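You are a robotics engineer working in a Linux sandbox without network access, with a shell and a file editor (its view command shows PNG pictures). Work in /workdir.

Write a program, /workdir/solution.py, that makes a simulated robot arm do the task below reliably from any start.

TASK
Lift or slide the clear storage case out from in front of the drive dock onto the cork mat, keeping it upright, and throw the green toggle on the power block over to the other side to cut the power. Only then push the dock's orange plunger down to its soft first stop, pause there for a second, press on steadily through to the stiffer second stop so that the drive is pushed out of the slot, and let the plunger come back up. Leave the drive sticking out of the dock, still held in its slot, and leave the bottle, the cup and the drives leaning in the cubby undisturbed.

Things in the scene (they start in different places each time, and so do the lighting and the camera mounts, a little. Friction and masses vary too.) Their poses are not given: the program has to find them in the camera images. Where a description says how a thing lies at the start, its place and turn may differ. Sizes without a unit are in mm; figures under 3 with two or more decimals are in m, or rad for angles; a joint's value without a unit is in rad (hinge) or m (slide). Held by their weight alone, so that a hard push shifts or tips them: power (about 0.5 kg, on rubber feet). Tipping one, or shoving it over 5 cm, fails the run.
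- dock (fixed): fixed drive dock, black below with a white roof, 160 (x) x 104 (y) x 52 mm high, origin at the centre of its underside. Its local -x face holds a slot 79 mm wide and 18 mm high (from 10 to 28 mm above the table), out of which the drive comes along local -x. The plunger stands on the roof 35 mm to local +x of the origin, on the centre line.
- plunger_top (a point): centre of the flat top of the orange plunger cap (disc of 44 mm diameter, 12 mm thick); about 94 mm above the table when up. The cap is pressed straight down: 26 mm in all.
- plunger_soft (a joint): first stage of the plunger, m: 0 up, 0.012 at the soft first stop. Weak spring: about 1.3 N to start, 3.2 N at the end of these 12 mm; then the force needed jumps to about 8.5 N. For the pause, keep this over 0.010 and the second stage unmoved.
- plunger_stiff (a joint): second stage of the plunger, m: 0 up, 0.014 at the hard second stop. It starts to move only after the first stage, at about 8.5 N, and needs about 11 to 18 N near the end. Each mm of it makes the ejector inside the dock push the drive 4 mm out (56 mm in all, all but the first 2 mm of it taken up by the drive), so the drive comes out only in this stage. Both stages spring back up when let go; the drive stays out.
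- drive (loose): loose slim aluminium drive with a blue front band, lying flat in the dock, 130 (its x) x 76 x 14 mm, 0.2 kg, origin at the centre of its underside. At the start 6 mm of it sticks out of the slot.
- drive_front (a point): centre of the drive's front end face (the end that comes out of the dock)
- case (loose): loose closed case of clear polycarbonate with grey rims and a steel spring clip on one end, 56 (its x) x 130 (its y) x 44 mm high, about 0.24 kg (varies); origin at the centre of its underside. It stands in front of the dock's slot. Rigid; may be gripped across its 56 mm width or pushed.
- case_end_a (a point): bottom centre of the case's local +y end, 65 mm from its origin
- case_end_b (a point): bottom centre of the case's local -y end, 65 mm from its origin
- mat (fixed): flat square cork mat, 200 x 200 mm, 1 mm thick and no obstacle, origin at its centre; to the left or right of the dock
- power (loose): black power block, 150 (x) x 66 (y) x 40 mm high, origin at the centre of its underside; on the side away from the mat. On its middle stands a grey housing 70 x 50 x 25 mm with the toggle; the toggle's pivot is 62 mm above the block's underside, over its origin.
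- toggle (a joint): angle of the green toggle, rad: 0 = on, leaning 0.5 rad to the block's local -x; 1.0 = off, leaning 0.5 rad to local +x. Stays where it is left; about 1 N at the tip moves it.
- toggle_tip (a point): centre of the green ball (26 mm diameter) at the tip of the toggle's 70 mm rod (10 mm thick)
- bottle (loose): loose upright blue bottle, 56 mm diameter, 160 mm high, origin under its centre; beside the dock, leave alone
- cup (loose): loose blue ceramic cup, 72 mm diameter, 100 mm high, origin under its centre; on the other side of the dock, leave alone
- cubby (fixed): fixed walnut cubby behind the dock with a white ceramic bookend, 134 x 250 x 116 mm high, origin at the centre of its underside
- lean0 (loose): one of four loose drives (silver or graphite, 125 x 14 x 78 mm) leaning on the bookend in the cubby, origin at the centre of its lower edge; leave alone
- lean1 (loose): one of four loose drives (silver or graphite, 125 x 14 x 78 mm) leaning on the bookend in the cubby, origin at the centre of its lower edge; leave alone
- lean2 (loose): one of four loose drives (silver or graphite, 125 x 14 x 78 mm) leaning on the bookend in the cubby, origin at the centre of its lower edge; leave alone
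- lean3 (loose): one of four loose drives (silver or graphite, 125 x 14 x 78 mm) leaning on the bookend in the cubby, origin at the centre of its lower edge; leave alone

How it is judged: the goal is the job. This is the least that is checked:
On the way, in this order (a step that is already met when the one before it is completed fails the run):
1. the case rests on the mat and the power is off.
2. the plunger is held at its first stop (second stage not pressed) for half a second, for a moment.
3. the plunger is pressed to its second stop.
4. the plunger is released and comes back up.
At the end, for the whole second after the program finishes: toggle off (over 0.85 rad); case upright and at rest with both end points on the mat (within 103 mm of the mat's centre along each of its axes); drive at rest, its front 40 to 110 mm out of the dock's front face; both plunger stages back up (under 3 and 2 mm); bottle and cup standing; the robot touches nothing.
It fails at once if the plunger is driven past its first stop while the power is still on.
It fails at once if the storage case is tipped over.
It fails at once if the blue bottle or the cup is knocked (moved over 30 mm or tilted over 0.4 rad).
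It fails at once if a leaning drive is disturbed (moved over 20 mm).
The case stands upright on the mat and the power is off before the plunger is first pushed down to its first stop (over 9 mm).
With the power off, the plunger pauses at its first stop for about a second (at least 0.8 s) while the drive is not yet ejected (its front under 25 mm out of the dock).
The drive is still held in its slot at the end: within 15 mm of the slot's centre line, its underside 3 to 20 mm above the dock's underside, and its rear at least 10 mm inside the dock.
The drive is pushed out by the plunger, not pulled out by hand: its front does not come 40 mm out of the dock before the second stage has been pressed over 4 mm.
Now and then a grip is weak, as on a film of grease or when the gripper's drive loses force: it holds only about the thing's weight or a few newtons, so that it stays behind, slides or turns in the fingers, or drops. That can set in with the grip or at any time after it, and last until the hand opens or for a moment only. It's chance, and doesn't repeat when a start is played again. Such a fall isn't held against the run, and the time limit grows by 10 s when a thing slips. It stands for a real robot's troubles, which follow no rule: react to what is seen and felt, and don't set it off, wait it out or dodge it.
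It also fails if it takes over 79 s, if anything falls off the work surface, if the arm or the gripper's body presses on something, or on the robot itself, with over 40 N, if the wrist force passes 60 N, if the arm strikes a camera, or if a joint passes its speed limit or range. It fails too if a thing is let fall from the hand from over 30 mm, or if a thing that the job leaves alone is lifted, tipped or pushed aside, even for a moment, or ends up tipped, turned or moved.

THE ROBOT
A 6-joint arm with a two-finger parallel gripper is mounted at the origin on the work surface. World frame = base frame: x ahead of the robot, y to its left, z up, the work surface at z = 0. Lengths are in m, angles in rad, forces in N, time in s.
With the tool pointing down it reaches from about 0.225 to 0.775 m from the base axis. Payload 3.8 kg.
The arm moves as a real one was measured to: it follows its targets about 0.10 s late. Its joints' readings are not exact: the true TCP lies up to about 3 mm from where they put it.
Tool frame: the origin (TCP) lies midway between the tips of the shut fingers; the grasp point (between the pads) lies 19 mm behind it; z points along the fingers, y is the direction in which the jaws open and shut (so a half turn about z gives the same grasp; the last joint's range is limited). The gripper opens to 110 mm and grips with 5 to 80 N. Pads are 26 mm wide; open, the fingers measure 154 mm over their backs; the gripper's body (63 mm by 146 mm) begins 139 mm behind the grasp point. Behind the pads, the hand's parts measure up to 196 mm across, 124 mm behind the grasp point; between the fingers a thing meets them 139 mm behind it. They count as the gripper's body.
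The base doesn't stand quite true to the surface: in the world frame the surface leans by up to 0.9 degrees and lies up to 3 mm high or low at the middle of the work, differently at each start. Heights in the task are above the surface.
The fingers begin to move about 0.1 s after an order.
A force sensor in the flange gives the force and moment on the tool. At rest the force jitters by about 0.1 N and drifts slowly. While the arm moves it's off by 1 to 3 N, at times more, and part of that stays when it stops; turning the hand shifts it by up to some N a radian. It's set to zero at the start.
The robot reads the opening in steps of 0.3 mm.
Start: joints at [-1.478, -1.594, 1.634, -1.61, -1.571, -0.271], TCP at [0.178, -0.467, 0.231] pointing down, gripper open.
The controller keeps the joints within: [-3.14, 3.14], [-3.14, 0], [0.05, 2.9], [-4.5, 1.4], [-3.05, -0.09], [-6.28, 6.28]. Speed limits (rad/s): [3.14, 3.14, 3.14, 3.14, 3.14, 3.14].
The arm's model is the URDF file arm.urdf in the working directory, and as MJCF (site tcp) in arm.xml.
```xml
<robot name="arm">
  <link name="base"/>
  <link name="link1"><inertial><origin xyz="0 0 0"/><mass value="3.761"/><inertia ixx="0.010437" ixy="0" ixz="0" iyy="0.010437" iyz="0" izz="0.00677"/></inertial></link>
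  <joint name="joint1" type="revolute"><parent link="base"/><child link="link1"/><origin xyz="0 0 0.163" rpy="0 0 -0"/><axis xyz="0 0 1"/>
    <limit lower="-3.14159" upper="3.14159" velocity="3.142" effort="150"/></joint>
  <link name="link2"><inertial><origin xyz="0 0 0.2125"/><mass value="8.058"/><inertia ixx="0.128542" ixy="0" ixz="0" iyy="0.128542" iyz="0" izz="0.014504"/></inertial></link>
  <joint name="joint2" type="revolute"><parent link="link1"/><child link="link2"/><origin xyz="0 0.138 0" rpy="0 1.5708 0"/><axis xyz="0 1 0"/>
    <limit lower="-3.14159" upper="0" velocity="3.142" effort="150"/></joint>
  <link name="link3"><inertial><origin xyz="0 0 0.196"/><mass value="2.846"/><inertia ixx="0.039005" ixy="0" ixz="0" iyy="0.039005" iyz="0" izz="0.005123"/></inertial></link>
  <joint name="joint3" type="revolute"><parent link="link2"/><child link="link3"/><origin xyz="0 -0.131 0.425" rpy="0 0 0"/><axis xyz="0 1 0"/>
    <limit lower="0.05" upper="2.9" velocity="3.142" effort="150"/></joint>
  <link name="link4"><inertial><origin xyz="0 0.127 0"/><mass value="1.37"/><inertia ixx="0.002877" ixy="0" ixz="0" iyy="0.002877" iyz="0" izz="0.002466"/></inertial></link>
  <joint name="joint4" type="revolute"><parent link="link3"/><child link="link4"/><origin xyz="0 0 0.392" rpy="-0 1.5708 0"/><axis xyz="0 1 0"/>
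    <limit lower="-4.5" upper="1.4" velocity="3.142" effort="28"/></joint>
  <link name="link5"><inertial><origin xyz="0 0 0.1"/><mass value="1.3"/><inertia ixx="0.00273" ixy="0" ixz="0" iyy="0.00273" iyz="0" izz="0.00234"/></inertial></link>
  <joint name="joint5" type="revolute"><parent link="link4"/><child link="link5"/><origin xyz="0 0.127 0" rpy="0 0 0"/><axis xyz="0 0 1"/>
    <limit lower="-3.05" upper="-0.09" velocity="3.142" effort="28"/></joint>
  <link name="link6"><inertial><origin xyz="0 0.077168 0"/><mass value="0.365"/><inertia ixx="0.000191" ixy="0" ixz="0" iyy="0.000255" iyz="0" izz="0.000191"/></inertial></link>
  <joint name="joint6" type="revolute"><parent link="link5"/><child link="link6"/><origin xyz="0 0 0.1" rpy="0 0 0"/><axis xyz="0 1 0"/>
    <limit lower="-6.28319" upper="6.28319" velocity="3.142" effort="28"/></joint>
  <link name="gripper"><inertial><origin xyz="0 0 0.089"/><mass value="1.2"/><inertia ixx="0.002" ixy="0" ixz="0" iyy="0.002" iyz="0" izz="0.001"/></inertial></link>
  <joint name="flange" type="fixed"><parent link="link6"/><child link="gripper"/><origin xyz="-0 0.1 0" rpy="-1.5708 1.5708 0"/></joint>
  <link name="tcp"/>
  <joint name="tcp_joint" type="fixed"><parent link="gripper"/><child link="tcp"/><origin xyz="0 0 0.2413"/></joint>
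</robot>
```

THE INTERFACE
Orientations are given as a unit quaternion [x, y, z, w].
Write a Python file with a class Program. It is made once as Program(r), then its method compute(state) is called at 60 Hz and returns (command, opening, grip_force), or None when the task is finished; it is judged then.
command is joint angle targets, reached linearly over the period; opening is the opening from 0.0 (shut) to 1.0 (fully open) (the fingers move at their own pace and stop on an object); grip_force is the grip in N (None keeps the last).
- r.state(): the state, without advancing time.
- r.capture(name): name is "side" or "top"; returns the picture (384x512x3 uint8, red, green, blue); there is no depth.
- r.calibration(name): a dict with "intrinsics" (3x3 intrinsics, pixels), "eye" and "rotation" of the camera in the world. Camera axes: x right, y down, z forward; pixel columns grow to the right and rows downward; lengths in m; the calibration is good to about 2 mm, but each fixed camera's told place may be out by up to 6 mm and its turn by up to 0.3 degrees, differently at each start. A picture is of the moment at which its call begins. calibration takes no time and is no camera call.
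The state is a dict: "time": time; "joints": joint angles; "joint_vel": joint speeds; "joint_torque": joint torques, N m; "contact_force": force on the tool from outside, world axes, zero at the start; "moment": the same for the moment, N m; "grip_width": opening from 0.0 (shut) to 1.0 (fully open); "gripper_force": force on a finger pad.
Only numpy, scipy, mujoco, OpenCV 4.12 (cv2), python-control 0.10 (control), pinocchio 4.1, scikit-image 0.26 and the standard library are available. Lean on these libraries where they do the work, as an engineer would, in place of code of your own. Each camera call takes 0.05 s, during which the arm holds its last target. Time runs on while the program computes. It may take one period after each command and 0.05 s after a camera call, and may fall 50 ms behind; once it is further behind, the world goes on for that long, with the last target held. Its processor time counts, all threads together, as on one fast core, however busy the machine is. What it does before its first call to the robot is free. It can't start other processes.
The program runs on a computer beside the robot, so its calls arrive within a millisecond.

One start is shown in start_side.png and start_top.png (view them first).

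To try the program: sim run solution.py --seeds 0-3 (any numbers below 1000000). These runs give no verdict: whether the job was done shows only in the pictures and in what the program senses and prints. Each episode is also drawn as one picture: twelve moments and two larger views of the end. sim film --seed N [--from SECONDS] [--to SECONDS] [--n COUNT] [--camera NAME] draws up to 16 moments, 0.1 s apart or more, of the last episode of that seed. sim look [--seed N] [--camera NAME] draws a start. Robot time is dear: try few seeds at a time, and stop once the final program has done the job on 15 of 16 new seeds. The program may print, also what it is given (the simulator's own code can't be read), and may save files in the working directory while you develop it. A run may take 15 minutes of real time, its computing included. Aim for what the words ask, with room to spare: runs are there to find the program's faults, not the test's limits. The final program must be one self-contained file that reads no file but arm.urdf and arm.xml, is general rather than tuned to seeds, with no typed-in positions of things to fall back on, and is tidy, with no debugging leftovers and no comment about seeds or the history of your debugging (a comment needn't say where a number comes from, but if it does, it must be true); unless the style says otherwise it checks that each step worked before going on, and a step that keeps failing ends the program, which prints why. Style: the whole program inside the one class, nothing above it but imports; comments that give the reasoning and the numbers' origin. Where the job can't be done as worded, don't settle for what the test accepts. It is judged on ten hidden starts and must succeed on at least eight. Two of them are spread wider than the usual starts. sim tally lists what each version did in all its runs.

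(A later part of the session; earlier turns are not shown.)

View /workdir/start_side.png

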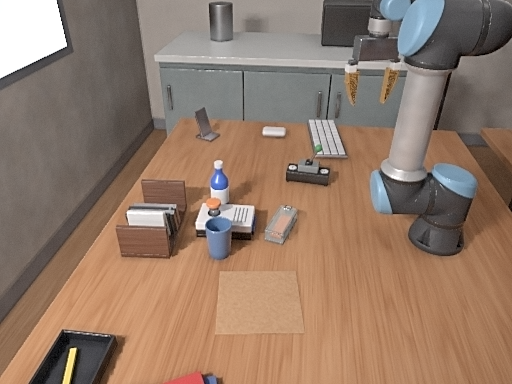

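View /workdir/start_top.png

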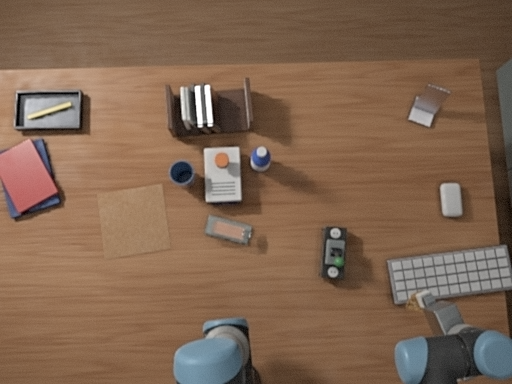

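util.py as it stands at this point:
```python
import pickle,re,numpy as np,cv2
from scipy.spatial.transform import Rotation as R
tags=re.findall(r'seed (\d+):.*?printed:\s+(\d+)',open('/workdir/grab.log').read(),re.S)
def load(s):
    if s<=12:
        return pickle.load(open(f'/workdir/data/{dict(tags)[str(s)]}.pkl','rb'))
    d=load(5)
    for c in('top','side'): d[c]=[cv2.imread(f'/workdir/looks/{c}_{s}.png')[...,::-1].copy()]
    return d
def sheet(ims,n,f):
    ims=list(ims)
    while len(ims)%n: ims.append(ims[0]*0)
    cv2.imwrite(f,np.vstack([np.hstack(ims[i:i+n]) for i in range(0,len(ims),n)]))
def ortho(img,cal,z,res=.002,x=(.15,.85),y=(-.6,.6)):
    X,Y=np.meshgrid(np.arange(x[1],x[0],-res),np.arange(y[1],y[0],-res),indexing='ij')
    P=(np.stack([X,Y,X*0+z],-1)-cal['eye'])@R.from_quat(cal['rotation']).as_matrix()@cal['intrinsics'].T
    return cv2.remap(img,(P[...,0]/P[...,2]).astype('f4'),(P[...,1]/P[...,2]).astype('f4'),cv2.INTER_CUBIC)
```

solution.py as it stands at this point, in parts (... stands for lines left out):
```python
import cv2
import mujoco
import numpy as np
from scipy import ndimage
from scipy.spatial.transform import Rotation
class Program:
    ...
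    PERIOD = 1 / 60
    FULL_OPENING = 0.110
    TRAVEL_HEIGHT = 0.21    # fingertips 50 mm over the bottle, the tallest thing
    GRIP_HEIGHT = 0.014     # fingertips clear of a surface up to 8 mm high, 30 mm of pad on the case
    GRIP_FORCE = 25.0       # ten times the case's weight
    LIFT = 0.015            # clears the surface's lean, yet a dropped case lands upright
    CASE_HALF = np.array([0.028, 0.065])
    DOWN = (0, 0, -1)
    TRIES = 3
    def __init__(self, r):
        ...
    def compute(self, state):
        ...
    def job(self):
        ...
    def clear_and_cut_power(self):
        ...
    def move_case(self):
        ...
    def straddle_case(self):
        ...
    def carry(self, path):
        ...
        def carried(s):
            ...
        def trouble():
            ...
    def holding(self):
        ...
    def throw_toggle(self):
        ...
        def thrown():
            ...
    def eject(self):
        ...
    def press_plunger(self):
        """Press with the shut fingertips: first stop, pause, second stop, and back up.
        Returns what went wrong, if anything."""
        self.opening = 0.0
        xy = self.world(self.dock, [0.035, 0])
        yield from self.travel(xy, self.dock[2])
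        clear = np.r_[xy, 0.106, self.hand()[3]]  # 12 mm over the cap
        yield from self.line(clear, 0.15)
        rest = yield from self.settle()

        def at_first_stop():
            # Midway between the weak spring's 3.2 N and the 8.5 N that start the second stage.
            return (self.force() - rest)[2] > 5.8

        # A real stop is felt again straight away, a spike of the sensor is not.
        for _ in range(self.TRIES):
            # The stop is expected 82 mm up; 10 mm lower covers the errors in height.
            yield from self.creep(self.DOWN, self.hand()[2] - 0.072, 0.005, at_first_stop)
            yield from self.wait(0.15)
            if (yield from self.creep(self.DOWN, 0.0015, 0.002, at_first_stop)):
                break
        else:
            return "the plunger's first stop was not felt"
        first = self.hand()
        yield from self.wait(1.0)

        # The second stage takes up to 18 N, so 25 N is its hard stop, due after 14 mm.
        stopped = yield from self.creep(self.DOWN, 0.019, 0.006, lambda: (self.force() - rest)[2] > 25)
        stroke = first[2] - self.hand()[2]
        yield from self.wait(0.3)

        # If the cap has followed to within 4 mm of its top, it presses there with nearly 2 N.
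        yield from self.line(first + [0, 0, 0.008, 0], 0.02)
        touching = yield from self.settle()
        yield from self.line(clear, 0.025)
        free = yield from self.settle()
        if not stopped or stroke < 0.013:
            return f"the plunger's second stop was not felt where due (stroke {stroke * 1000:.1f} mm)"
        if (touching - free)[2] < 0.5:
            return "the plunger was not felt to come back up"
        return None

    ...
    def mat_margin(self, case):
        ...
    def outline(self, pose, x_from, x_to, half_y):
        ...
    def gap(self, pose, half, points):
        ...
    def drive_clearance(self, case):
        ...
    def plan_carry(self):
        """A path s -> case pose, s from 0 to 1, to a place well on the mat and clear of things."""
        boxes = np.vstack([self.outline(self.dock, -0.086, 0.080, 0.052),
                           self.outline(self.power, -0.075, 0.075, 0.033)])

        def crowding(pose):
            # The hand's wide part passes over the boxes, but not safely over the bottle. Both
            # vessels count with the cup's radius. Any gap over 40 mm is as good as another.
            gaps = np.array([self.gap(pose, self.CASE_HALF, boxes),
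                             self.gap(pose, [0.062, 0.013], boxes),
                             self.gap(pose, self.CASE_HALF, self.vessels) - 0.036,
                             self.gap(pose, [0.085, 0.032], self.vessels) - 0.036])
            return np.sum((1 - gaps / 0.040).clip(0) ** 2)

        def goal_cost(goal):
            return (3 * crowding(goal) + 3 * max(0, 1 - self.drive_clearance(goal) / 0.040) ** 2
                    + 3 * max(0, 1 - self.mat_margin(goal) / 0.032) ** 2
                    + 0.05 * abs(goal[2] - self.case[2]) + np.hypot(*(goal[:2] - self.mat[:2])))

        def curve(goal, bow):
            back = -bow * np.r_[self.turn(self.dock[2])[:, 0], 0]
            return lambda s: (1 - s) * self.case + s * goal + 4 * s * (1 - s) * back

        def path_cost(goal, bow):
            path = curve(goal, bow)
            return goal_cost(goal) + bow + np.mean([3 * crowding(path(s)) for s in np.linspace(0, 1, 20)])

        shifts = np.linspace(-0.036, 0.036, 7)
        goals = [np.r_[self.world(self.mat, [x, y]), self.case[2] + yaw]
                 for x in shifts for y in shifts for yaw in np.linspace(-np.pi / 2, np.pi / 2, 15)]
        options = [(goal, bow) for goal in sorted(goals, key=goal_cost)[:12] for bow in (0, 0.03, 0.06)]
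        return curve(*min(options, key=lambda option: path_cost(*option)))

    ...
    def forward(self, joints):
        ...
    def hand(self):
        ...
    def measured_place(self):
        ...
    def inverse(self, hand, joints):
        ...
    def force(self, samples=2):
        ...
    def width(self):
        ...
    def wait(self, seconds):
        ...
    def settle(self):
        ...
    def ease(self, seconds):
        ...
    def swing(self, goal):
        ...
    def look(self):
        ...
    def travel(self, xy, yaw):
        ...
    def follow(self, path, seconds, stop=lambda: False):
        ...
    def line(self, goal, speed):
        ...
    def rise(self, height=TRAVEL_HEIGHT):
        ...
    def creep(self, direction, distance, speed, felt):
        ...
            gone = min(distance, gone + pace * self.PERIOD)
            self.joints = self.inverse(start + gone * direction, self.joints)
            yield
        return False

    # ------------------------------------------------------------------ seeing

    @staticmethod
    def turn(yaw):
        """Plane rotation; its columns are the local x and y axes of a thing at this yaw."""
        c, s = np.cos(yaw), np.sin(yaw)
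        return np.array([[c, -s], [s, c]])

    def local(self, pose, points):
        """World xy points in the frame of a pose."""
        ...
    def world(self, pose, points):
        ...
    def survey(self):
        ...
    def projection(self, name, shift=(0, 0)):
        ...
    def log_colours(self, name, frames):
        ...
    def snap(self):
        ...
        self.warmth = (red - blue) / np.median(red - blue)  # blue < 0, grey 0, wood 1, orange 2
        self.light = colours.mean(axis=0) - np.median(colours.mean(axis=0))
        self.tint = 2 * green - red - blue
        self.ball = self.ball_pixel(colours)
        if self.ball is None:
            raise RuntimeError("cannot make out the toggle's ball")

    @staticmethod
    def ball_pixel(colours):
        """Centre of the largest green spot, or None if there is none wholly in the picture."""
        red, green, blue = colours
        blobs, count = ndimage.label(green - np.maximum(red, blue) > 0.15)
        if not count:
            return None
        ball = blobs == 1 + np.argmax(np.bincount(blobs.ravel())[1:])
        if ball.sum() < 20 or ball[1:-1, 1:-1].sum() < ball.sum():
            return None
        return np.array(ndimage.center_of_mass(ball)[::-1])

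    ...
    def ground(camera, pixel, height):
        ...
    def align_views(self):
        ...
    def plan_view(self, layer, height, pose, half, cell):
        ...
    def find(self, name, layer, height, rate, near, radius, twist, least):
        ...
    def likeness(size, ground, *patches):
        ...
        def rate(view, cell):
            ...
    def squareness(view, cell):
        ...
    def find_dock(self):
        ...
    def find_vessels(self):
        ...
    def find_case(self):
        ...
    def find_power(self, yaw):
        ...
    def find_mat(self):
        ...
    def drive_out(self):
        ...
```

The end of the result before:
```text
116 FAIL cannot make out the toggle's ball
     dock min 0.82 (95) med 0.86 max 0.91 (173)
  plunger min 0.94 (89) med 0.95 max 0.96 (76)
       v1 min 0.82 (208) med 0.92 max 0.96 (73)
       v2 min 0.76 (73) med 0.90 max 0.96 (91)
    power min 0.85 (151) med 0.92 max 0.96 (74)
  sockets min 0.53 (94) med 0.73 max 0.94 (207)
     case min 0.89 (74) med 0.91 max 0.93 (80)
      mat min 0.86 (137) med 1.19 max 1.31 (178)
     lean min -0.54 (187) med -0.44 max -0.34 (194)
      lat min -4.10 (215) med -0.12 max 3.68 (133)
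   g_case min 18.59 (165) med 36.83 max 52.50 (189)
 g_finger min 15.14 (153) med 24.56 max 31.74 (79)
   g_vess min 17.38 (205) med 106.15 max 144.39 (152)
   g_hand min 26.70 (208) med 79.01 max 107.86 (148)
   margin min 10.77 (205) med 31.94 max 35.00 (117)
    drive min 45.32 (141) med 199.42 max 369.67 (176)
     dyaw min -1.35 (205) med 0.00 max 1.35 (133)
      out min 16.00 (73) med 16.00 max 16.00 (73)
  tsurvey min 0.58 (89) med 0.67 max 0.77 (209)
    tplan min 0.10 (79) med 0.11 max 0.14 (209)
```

```bash
cd /workdir; cat > t2.py <<'E'
from util import *
from scipy import ndimage as ni
rows=[]
for s in range(1,217):
    d=load(s); l=np.log(d['top'][0].astype('f4')+8); g=l[...,1]-np.maximum(l[...,0],l[...,2])
    b=cv2.GaussianBlur(g,(0,0),2); v,u=np.unravel_index(b.argmax(),b.shape); pk=b.max(); b2=b.copy(); cv2.circle(b2,(int(u),int(v)),14,-1,-1)
    rows.append((pk,b2.max(),(g>.15).sum(),s,u,v))
rows.sort(); print(np.round(rows[:8],2)); print('max other',sorted((round(r[1],3),r[3]) for r in rows)[-5:])
ims=[cv2.resize(load(r[3])['top'][0][r[5]-40:r[5]+40,max(0,r[4]-40):max(0,r[4]-40)+80,::-1],(400,400),interpolation=cv2.INTER_CUBIC) for r in rows[:3]]
d=pickle.load(open('runs/34194897.pkl','rb')); b=d['power']
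for n,c,cal in d['pics'][:3]:
    if n=='top': ims.append(ortho(np.ascontiguousarray((np.exp(c)-8).transpose(1,2,0)),cal,.04,.0005,(b[0]-.11,b[0]+.11),(b[1]-.11,b[1]+.11))[20:420,20:420,::-1].clip(0,255).astype('u1'))
sheet(ims,5,'/tmp/a.png')
E
python3 t2.py
```

View /tmp/a.png

View /tmp/v5.png

```text
[[1.10e-01 1.00e-02 7.00e+00 1.16e+02 3.42e+02 1.89e+02]
 [1.70e-01 1.00e-02 3.40e+01 3.50e+01 1.55e+02 2.11e+02]
 [1.80e-01 1.00e-02 3.70e+01 7.10e+01 3.85e+02 2.03e+02]
 [1.80e-01 1.00e-02 3.20e+01 3.00e+01 1.37e+02 2.42e+02]
 [1.90e-01 1.00e-02 3.50e+01 1.90e+01 7.80e+01 2.23e+02]
 [2.00e-01 2.00e-02 4.40e+01 1.38e+02 3.37e+02 2.04e+02]
 [2.00e-01 2.00e-02 3.90e+01 2.14e+02 1.34e+02 2.18e+02]
 [2.00e-01 3.00e-02 4.60e+01 1.71e+02 3.63e+02 2.31e+02]]
max other [(np.float32(0.044), 1), (np.float32(0.045), 74), (np.float32(0.045), 145), (np.float32(0.052), 46), (np.float32(0.058), 163)]
```

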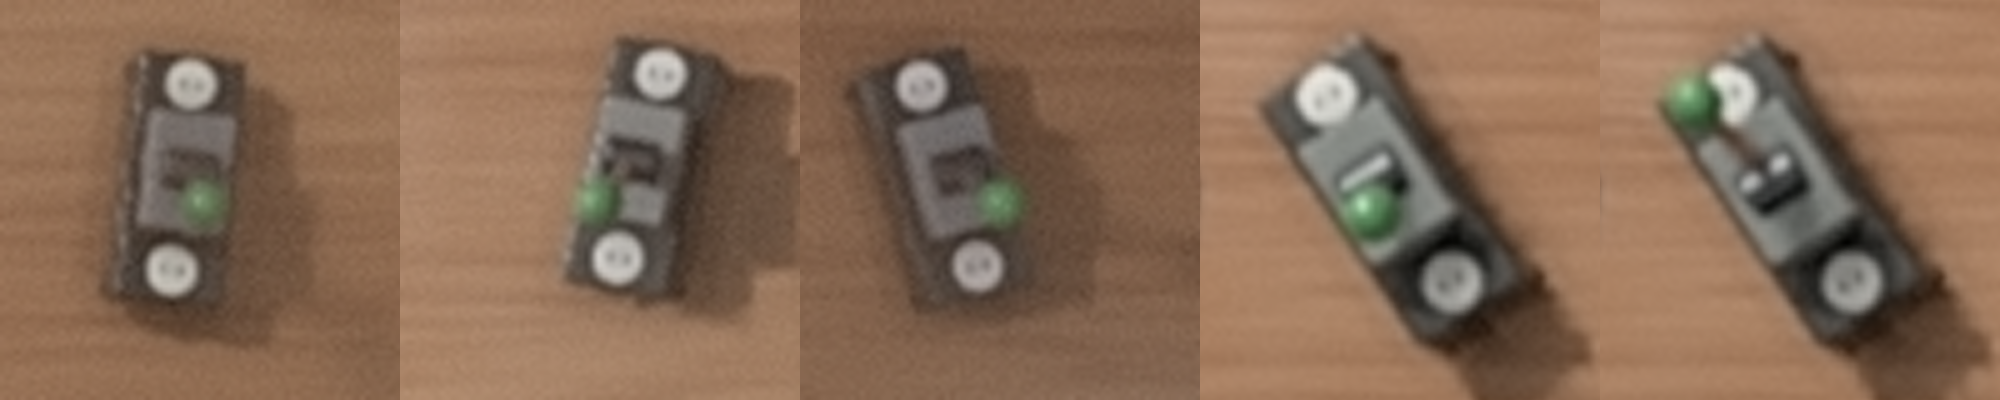

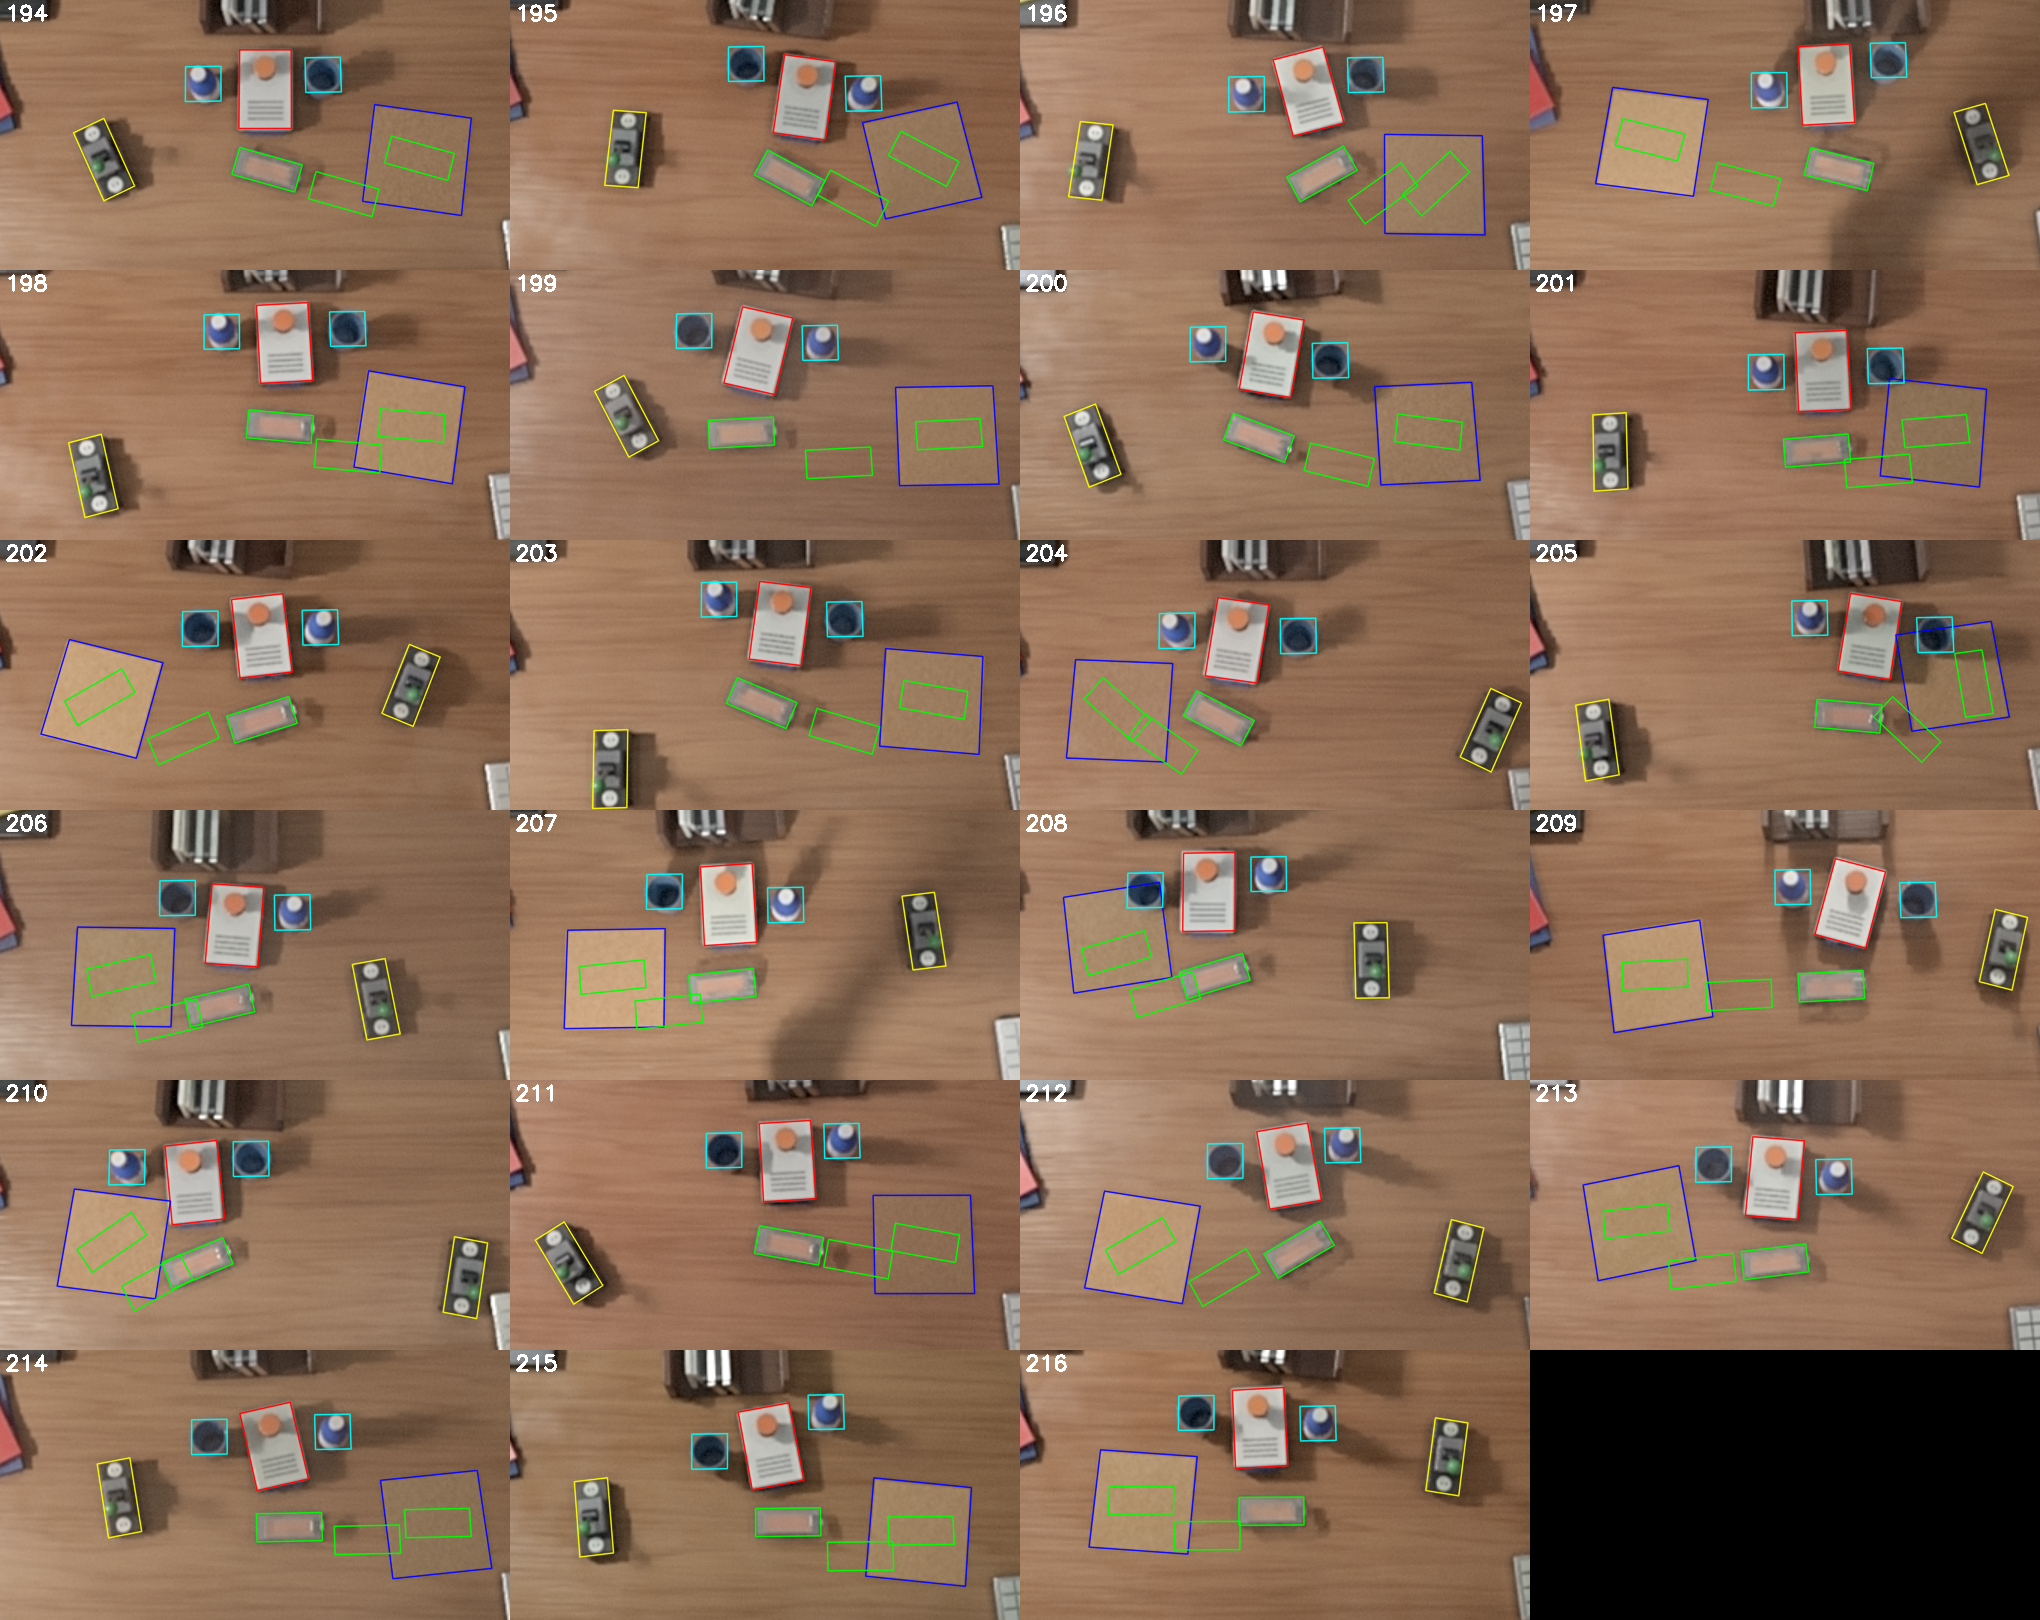

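```bash
cd /workdir; python3 - <<'E'
s=open('solution.py').read()
a=s.index('        """Centre of the largest green spot'); b=s.index("    @staticmethod\n    def ground")
s=s[:a]+'''        """Centre of the greenest spot, or None if there is none wholly in the picture."""
        red, green, blue = colours
        greenness = cv2.GaussianBlur(green - np.maximum(red, blue), (0, 0), 2)
        peak = np.unravel_index(greenness.argmax(), greenness.shape)
        # Wood and grey are alike in tint, so an outline drawn in it leans toward neither.
        tint = cv2.GaussianBlur(2 * green - red - blue, (0, 0), 1)
        blobs, _ = ndimage.label(tint > tint[peak] / 2)
        ball = blobs == blobs[peak]
        if greenness[peak] < 0.06 or ball[1:-1, 1:-1].sum() < ball.sum():
            return None
        return np.array(ndimage.center_of_mass(ball)[::-1])

'''+s[b:]
s=s.replace("""            # The hand's wide part passes over the boxes, but not safely over the bottle. Both
            # vessels count with the cup's radius. Any gap over 40 mm is as good as another.""","""            # The fingers widen upward, so they count larger against the bottle and the cup,
            # which both get the cup's radius. Any gap over 40 mm is as good as another.""")
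s=s.replace("self.gap(pose, [0.085, 0.032], self.vessels)","self.gap(pose, [0.078, 0.018], self.vessels)")
s=s.replace("np.linspace(-0.036, 0.036, 7)","np.linspace(-0.048, 0.048, 9)")
s=s.replace("""            # Midway between the weak spring's 3.2 N and the 8.5 N that start the second stage.
            return (self.force() - rest)[2] > 5.8""","""            # Between the weak spring's 3.2 N and the 8.5 N that start the second stage.
            return (self.force() - rest)[2] > 5.5""")
s=s.replace("""        # The second stage takes up to 18 N, so 25 N is its hard stop, due after 14 mm.
        stopped = yield from self.creep(self.DOWN, 0.019, 0.006, lambda: (self.force() - rest)[2] > 25)""","""        # The second stage takes up to 18 N, so 23 N is its hard stop. It is due after 14 mm,
        # but the arm and fingers give by several more under that load.
        stopped = yield from self.creep(self.DOWN, 0.025, 0.006, lambda: (self.force() - rest)[2] > 23)""")
open('solution.py','w').write(s)
E
sed -i 's/\[.085,.032\]/[.078,.018]/' tv.py; python3 tv.py 1 216; sh mkdev.sh; cp dev.py drop.py; cat >> drop.py <<'E'
Dev=Program
class Program(Dev):
    n=0
    def compute(s,st):
        out=super().compute(st)
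        if s.log[-1]['ph'].endswith('carry/follow') or s.n>=75: s.n+=1
        if out and 75<=s.n<100: return out[0],0.62,out[2]
        return out
E
rm runs/*; sim run drop.py --seeds 116,205
```

```text
     dock min 0.82 (41) med 0.86 max 0.92 (26)
  plunger min 0.94 (30) med 0.95 max 0.96 (14)
       v1 min 0.82 (64) med 0.91 max 0.96 (73)
       v2 min 0.75 (17) med 0.90 max 0.96 (5)
    power min 0.85 (116) med 0.92 max 0.96 (7)
  sockets min 0.53 (94) med 0.73 max 0.94 (207)
     case min 0.88 (34) med 0.91 max 0.93 (23)
      mat min 0.83 (18) med 1.19 max 1.31 (178)
     lean min -0.55 (63) med -0.46 max -0.36 (15)
      lat min -3.60 (97) med -0.56 max 2.92 (119)
   g_case min 18.59 (165) med 37.65 max 53.39 (29)
 g_finger min 15.14 (153) med 24.43 max 33.49 (22)
   g_vess min 37.73 (208) med 106.80 max 146.21 (29)
   g_hand min 18.67 (205) med 89.07 max 125.57 (29)
   margin min 22.77 (205) med 32.00 max 35.00 (117)
    drive min 38.67 (7) med 198.46 max 372.85 (56)
     dyaw min -0.90 (15) med 0.00 max 0.67 (75)
      out min 16.00 (1) med 16.00 max 16.00 (1)
  tsurvey min 0.55 (216) med 0.65 max 0.77 (132)
    tplan min 0.14 (216) med 0.16 max 0.19 (137)
seed 116: ran (54.09 s, 1.56 s of it while the program computed)
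  peaks (forces smoothed over 0.04 s; joint_speed as a share of its limit): {'wrist_N': 24.78, 'joint_speed': 0.6}
  printed:
    tag 32798334
     power [ 0.5411 -0.2996 -0.1595] lean -0.414
     case [ 0.4326 -0.0015  0.0349] [0.001  0.0001]
     goal [0.4626 0.3063 0.0349] mat [ 0.474  0.304 -0.214]
    0.0 move_case
    10.6 throw_toggle
    19.3 look
     case [0.3856 0.1495 0.0349] margin -0.139
     power [ 0.5413 -0.3002 -0.1494] lean 0.533
     goal [0.4743 0.3038 0.0349] mat [ 0.474  0.304 -0.214]
    22.1 move_case
    34.1 look
     case [0.4715 0.3033 0.0199] margin 0.029
     power [ 0.5408 -0.3006 -0.1543] lean 0.533
    35.9 press_plunger
     first 0.0838 stroke 0.0153 back 1.57
    50.6 rise
    51.1 look
     drive out 0.066
    Done: case on the mat, power off, drive out.
    52.6 
     scores [0.89, 0.95, 0.92, 0.91, 0.84, 0.85, 0.92, 1.17, 0.91, 0.83, 0.82, 0.89, 0.83, 0.81]
seed 205: ran (54.13 s, 1.61 s of it while the program computed)
  peaks (forces smoothed over 0.04 s; joint_speed as a share of its limit): {'wrist_N': 25.06, 'joint_speed': 0.59}
  printed:
    tag 31909415
     power [0.3864 0.4074 0.1595] lean -0.455
     case [ 0.4225 -0.0923 -0.1145] [-0.0001  0.    ]
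     goal [ 0.4558 -0.3252  0.1099] mat [ 0.502 -0.308  0.113]
    0.0 move_case
    10.6 throw_toggle
    19.7 look
     case [ 0.3986 -0.243   0.0349] margin -0.043
     power [0.3892 0.4072 0.1644] lean 0.497
     goal [ 0.4957 -0.3569  1.6057] mat [ 0.502 -0.308  0.113]
    21.8 move_case
    34.0 look
     case [ 0.5026 -0.3504 -1.5558] margin 0.023
     power [0.3892 0.407  0.1543] lean 0.496
    35.0 press_plunger
     first 0.0811 stroke 0.0153 back 1.60
    50.5 rise
    51.0 look
     drive out 0.063
    Done: case on the mat, power off, drive out.
    52.6 
     scores [0.86, 0.95, 0.95, 0.86, 0.88, 0.75, 0.9, 1.12, 0.88, 0.89, 0.73, 0.84, 0.89, 0.73]
seed 116 drawn, picture: /workdir/pics/film_24_116.png
seed 205 drawn, picture: /workdir/pics/film_24_205.png
2 run
```

View /workdir/pics/film_24_205.png

```bash
cd /workdir; sed -n 1,250p solution.py; awk 'length>110' solution.py; python3 -c "
import pickle,glob,numpy as np
for f in glob.glob('runs/*'):
    L=pickle.load(open(f,'rb'))['log']; print(min(l['p'][2] for l in L if l['ph'].endswith('swing')))"
```

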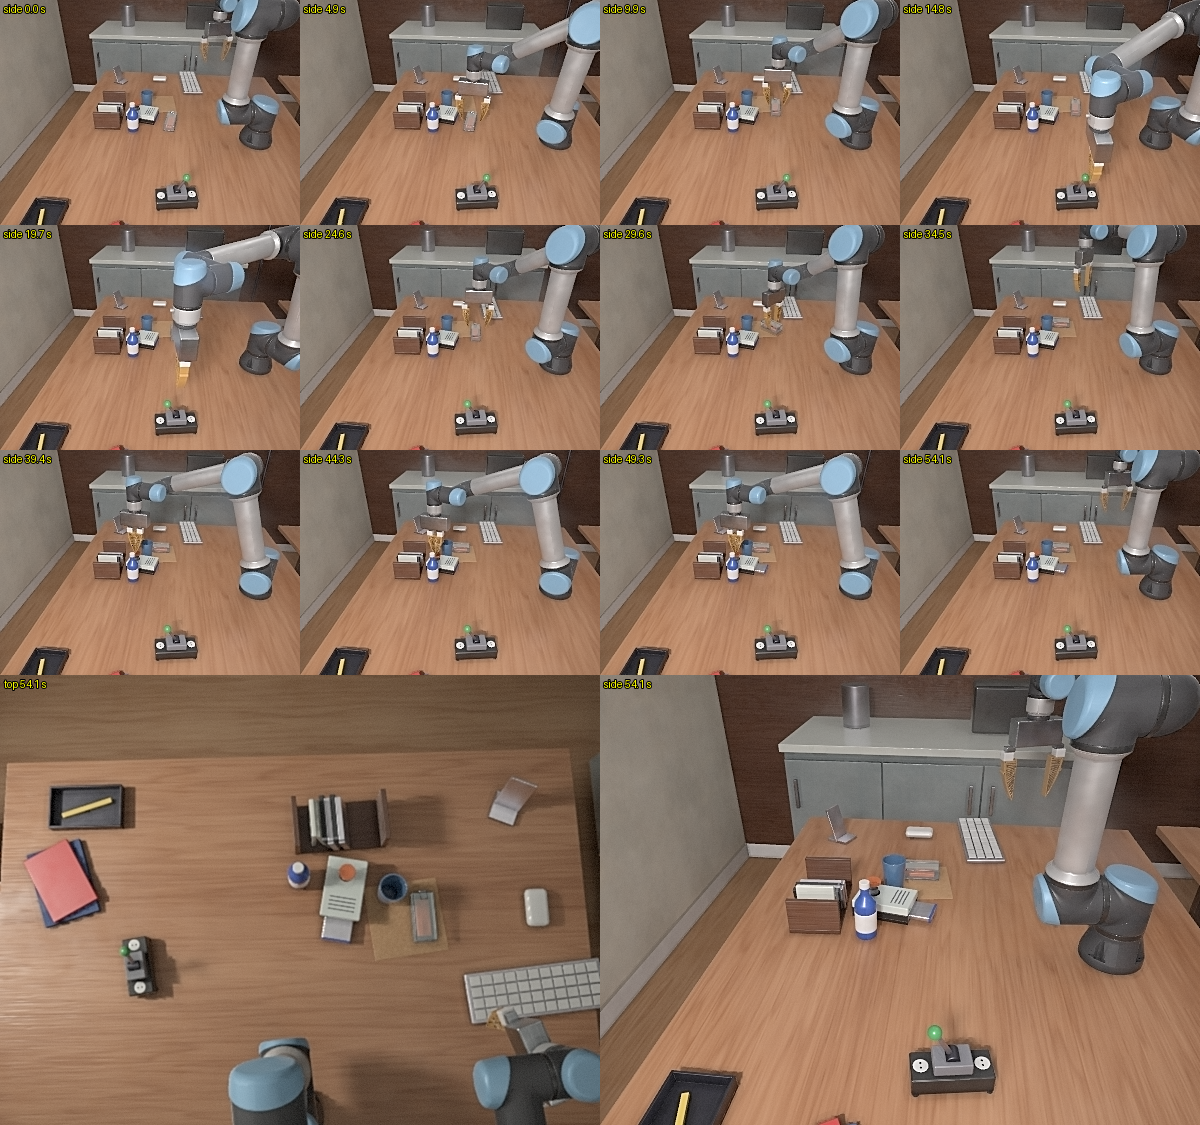

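```text
import cv2
import mujoco
import numpy as np
from scipy import ndimage
from scipy.spatial.transform import Rotation


class Program:
    """Move the case to the mat, cut the power, then eject the drive with the plunger.

    The job is one generator that yields once per control period. Things are found in the top
    view with the arm back at its start pose, where it hides nothing. Sight is only good to
    about 10 mm, so each contact is ended by the force sensor, and each step is checked by
    looking again. A pose is (x, y, yaw); the hand always points down and its pose is
    (x, y, z, yaw), the yaw being that of the line along which the jaws move. SI units.
    """

    PERIOD = 1 / 60
    FULL_OPENING = 0.110
    TRAVEL_HEIGHT = 0.21    # fingertips 50 mm over the bottle, the tallest thing
    GRIP_HEIGHT = 0.014     # fingertips clear of a surface up to 8 mm high, 30 mm of pad on the case
    GRIP_FORCE = 25.0       # ten times the case's weight
    LIFT = 0.015            # clears the surface's lean, yet a dropped case lands upright
    CASE_HALF = np.array([0.028, 0.065])
    DOWN = (0, 0, -1)
    TRIES = 3

    def __init__(self, r):
        cv2.setNumThreads(1)
        self.model = mujoco.MjModel.from_xml_path("arm.xml")
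        self.data = mujoco.MjData(self.model)
        self.robot = r
        self.state = r.state()
        self.home = np.array(self.state["joints"])
        self.joints = self.home.copy()
        self.opening = self.FULL_OPENING
        self.forces = []
        self.view_shift = np.zeros(2)
        self.steps = self.job()

    def compute(self, state):
        self.state = state
        self.forces.append(np.array(state["contact_force"]))
        try:
            next(self.steps)
        except StopIteration:
            return None
        return self.joints, self.opening / self.FULL_OPENING, self.GRIP_FORCE

    # ------------------------------------------------------------------ the job

    def job(self):
        try:
            self.survey()
            yield from self.clear_and_cut_power()
            yield from self.eject()
            print("Done: case on the mat, power off, drive out.")
        except RuntimeError as reason:
            print("Giving up:", reason)
            yield from self.rise()

    def clear_and_cut_power(self):
        """Do what is still to do of the two and look again, until both are seen to be done."""
        for attempt in range(self.TRIES + 1):
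            placed = self.mat_margin(self.case) > 0.003 and self.drive_clearance(self.case) > 0.010
            off = self.lean > 0.41  # off begins at a lean of 0.35, the end stop is at 0.5
            if placed and off:
                return
            if attempt == self.TRIES:
                raise RuntimeError("the toggle is not off" if placed else "the case is not on the mat")
            if not placed:
                yield from self.move_case()
            if not off:
                yield from self.throw_toggle()
            yield from self.look()
            self.case = self.find_case()
            self.power, self.lean = self.find_power(self.power[2])

    def move_case(self):
        """One try at taking the case to the mat; the look that follows judges it."""
        path = self.plan_carry()
        if not (yield from self.straddle_case()):
            return
        # Close gently, since one finger arrives first and slides the case to the middle.
        for opening in np.linspace(self.opening, 0.048, 36):
            self.opening = opening
            yield
        self.opening = 0.0
        yield from self.wait(0.4)
        if self.holding():
            yield from self.carry(path)
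        # Open from where the jaws are, so as not to shove a case that has slipped beside them.
        self.opening = min(self.width() + 0.024, self.FULL_OPENING)
        yield from self.wait(0.5)
        yield from self.rise()

    def straddle_case(self):
        """Lower the open fingers round the case; False if they keep meeting something."""
        toward_dock = self.turn(self.case[2])[:, 0] * np.sign(np.cos(self.case[2] - self.dock[2]))
        # As little as 45 mm is free between case and dock. Standing 6 mm back with the jaws
        # 92 mm open puts the finger on that side, 22 mm thick, in the middle of that gap.
        self.opening, aside = 0.092, -0.006
        above = 0.058  # over the lid even where the surface lies high
        yield from self.travel(self.case[:2] + aside * toward_dock, self.case[2])
        for _ in range(self.TRIES):
            yield from self.line(np.r_[self.case[:2] + aside * toward_dock, above, self.hand()[3]], 0.2)
            rest = yield from self.settle()
            met = yield from self.creep(self.DOWN, above - self.GRIP_HEIGHT, 0.022,
                                        lambda: np.linalg.norm(self.force() - rest) > 6)
            if not met:
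                return True
            # Stopped high, that finger stands on the lid; lower down, its back rubs on the dock.
            aside += 0.007 if self.hand()[2] > 0.036 else -0.007
            yield from self.rise(above)
        yield from self.rise()
        return False

    def carry(self, path):
        """Lift the case a little, take it along the path and set it down by feel. If the grip
        gives way or the case meets something, it is set down where it is."""
        yield from self.line(self.hand() + [0, 0, self.LIFT, 0], 0.04)
        rest = yield from self.settle()
        start = self.hand()
        offset = start[:2] - path(0)[:2]  # the jaws have drawn the case to the hand

        def carried(s):
            x, y, yaw = path(s)
            return np.r_[[x, y] + (1 - s) * offset, start[2], start[3] + yaw - path(0)[2]]

        def trouble():
            # 15 N is well over what moving and turning the hand do to the sensor.
            return not self.holding() or np.linalg.norm(self.force(4) - rest) > 15

        span = path(1) - path(0)
        yield from self.follow(carried, max(1.0 + np.hypot(*span[:2]) / 0.2, abs(span[2]) / 0.6), trouble)
        hanging = yield from self.settle()
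        # Twice the case's weight: the surface has taken it and pushes back.
        yield from self.creep(self.DOWN, self.LIFT + 0.010, 0.012, lambda: (self.force() - hanging)[2] > 5)

    def holding(self):
        """The jaws stand at the case's width and still squeeze it."""
        return abs(self.width() - 0.056) < 0.007 and self.state["gripper_force"] > self.GRIP_FORCE / 3

    def throw_toggle(self):
        """Push the ball over with the edges of both fingers, which cradle it in a narrow gap.

        The block can slide at 2.5 N, hardly more than the toggle takes, so the end stop cannot
        be told by force. The first touch can, and the seen lean says how far it is from there.
        """
        self.opening = 0.008
        push = np.r_[self.turn(self.power[2])[:, 0], 0]
        trail = 0.026  # hand to ball's centre: the ball's radius and half a finger's width
        slack = 0.018  # more than sight can be wrong
        throw = 0.070 * (np.sin(0.5) - np.sin(self.lean))
        xy = self.world(self.power, [0.070 * np.sin(self.lean) - trail - slack, 0])
        yield from self.travel(xy, self.power[2] + np.pi / 2)
        # The fingertips stay below the ball's centre, which is 123 to 132 mm up.
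        yield from self.line(np.r_[xy, 0.108, self.hand()[3]], 0.15)
        rest = yield from self.settle()
        start, trace = self.measured_place(), []

        def thrown():
            gone, resistance = (self.measured_place() - start) @ push, (rest - self.force(1)) @ push
            if gone < 2 * slack:
                trace.append((gone, resistance))
            touch, n = slack, 12
            if len(trace) > 2 * n:
                # The touch is the largest step in force, taken between means over 3 mm.
                places, forces = np.transpose(trace)
                steps = np.convolve(forces, np.repeat([1 / n, -1 / n], n), "valid")
                if steps.max() > 0.7:
                    touch = places[steps.argmax() + n]
            return gone > touch + throw + 0.001 or resistance > 7

        yield from self.creep(push, 2 * slack + throw, 0.015, thrown)
        yield from self.line(self.hand() - np.r_[0.012 * push, 0], 0.04)
        yield from self.rise()

    def eject(self):
        """Work the plunger and look at the drive; once more if anything is amiss."""
        for _ in range(2):
            fault = yield from self.press_plunger()
            yield from self.rise()
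            yield from self.look()
            out = self.drive_out()
            # The full stroke leaves it 60 mm out; the picture's blur adds about 5 mm.
            if fault is None and 0.052 < out < 0.105:
                return
        raise RuntimeError(fault or f"the drive stands {out * 1000:.0f} mm out of the dock")

    def press_plunger(self):
        """Press with the shut fingertips: first stop, pause, second stop, and back up.
        Returns what went wrong, if anything."""
        self.opening = 0.0
        xy = self.world(self.dock, [0.035, 0])
        yield from self.travel(xy, self.dock[2])
        clear = np.r_[xy, 0.106, self.hand()[3]]  # 12 mm over the cap
        yield from self.line(clear, 0.15)
        rest = yield from self.settle()

        def at_first_stop():
            # Between the weak spring's 3.2 N and the 8.5 N that start the second stage.
            return (self.force() - rest)[2] > 5.5

        # A real stop is felt again straight away, a spike of the sensor is not.
        for _ in range(self.TRIES):
            # The stop is expected 82 mm up; 10 mm lower covers the errors in height.
            yield from self.creep(self.DOWN, self.hand()[2] - 0.072, 0.005, at_first_stop)
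            yield from self.wait(0.15)
            if (yield from self.creep(self.DOWN, 0.0015, 0.002, at_first_stop)):
                break
        else:
            return "the plunger's first stop was not felt"
        first = self.hand()
        yield from self.wait(1.0)

        # The second stage takes up to 18 N, so 23 N is its hard stop. It is due after 14 mm,
        # but the arm and fingers give by several more under that load.
        stopped = yield from self.creep(self.DOWN, 0.025, 0.006, lambda: (self.force() - rest)[2] > 23)
        stroke = first[2] - self.hand()[2]
        yield from self.wait(0.3)

        # If the cap has followed to within 4 mm of its top, it presses there with nearly 2 N.
        yield from self.line(first + [0, 0, 0.008, 0], 0.02)
        touching = yield from self.settle()
        yield from self.line(clear, 0.025)
        free = yield from self.settle()
        if not stopped or stroke < 0.013:
            return f"the plunger's second stop was not felt where due (stroke {stroke * 1000:.1f} mm)"
        if (touching - free)[2] < 0.5:
            return "the plunger was not felt to come back up"
        return None

    # ------------------------------------------------------------------ planning

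    def mat_margin(self, case):
        """How far the case's corners are inside the mat's edge."""
        corners = self.world(case, self.CASE_HALF * [[1, 1], [1, -1], [-1, 1], [-1, -1]])
        return 0.100 - np.abs(self.local(self.mat, corners)).max()

    def outline(self, pose, x_from, x_to, half_y):
        """Points round a rectangle given in the frame of a pose."""
        corners = np.array([[x_from, -half_y], [x_to, -half_y], [x_to, half_y], [x_from, half_y]])
        return self.world(pose, np.linspace(corners, np.roll(corners, 1, axis=0), 10).reshape(-1, 2))

    def gap(self, pose, half, points):
        """Distance from a rectangle at a pose to the nearest of some points."""
        return np.hypot(*(np.abs(self.local(pose, points)) - half).clip(0).T).min()

    def drive_clearance(self, case):
        return np.array([self.find("bottle or cup", self.warmth.clip(-0.4, 1), 0.07, disc, near, 0.1, 0, 0.4)[:2]
0.204540371498339
0.20455591541471532
```

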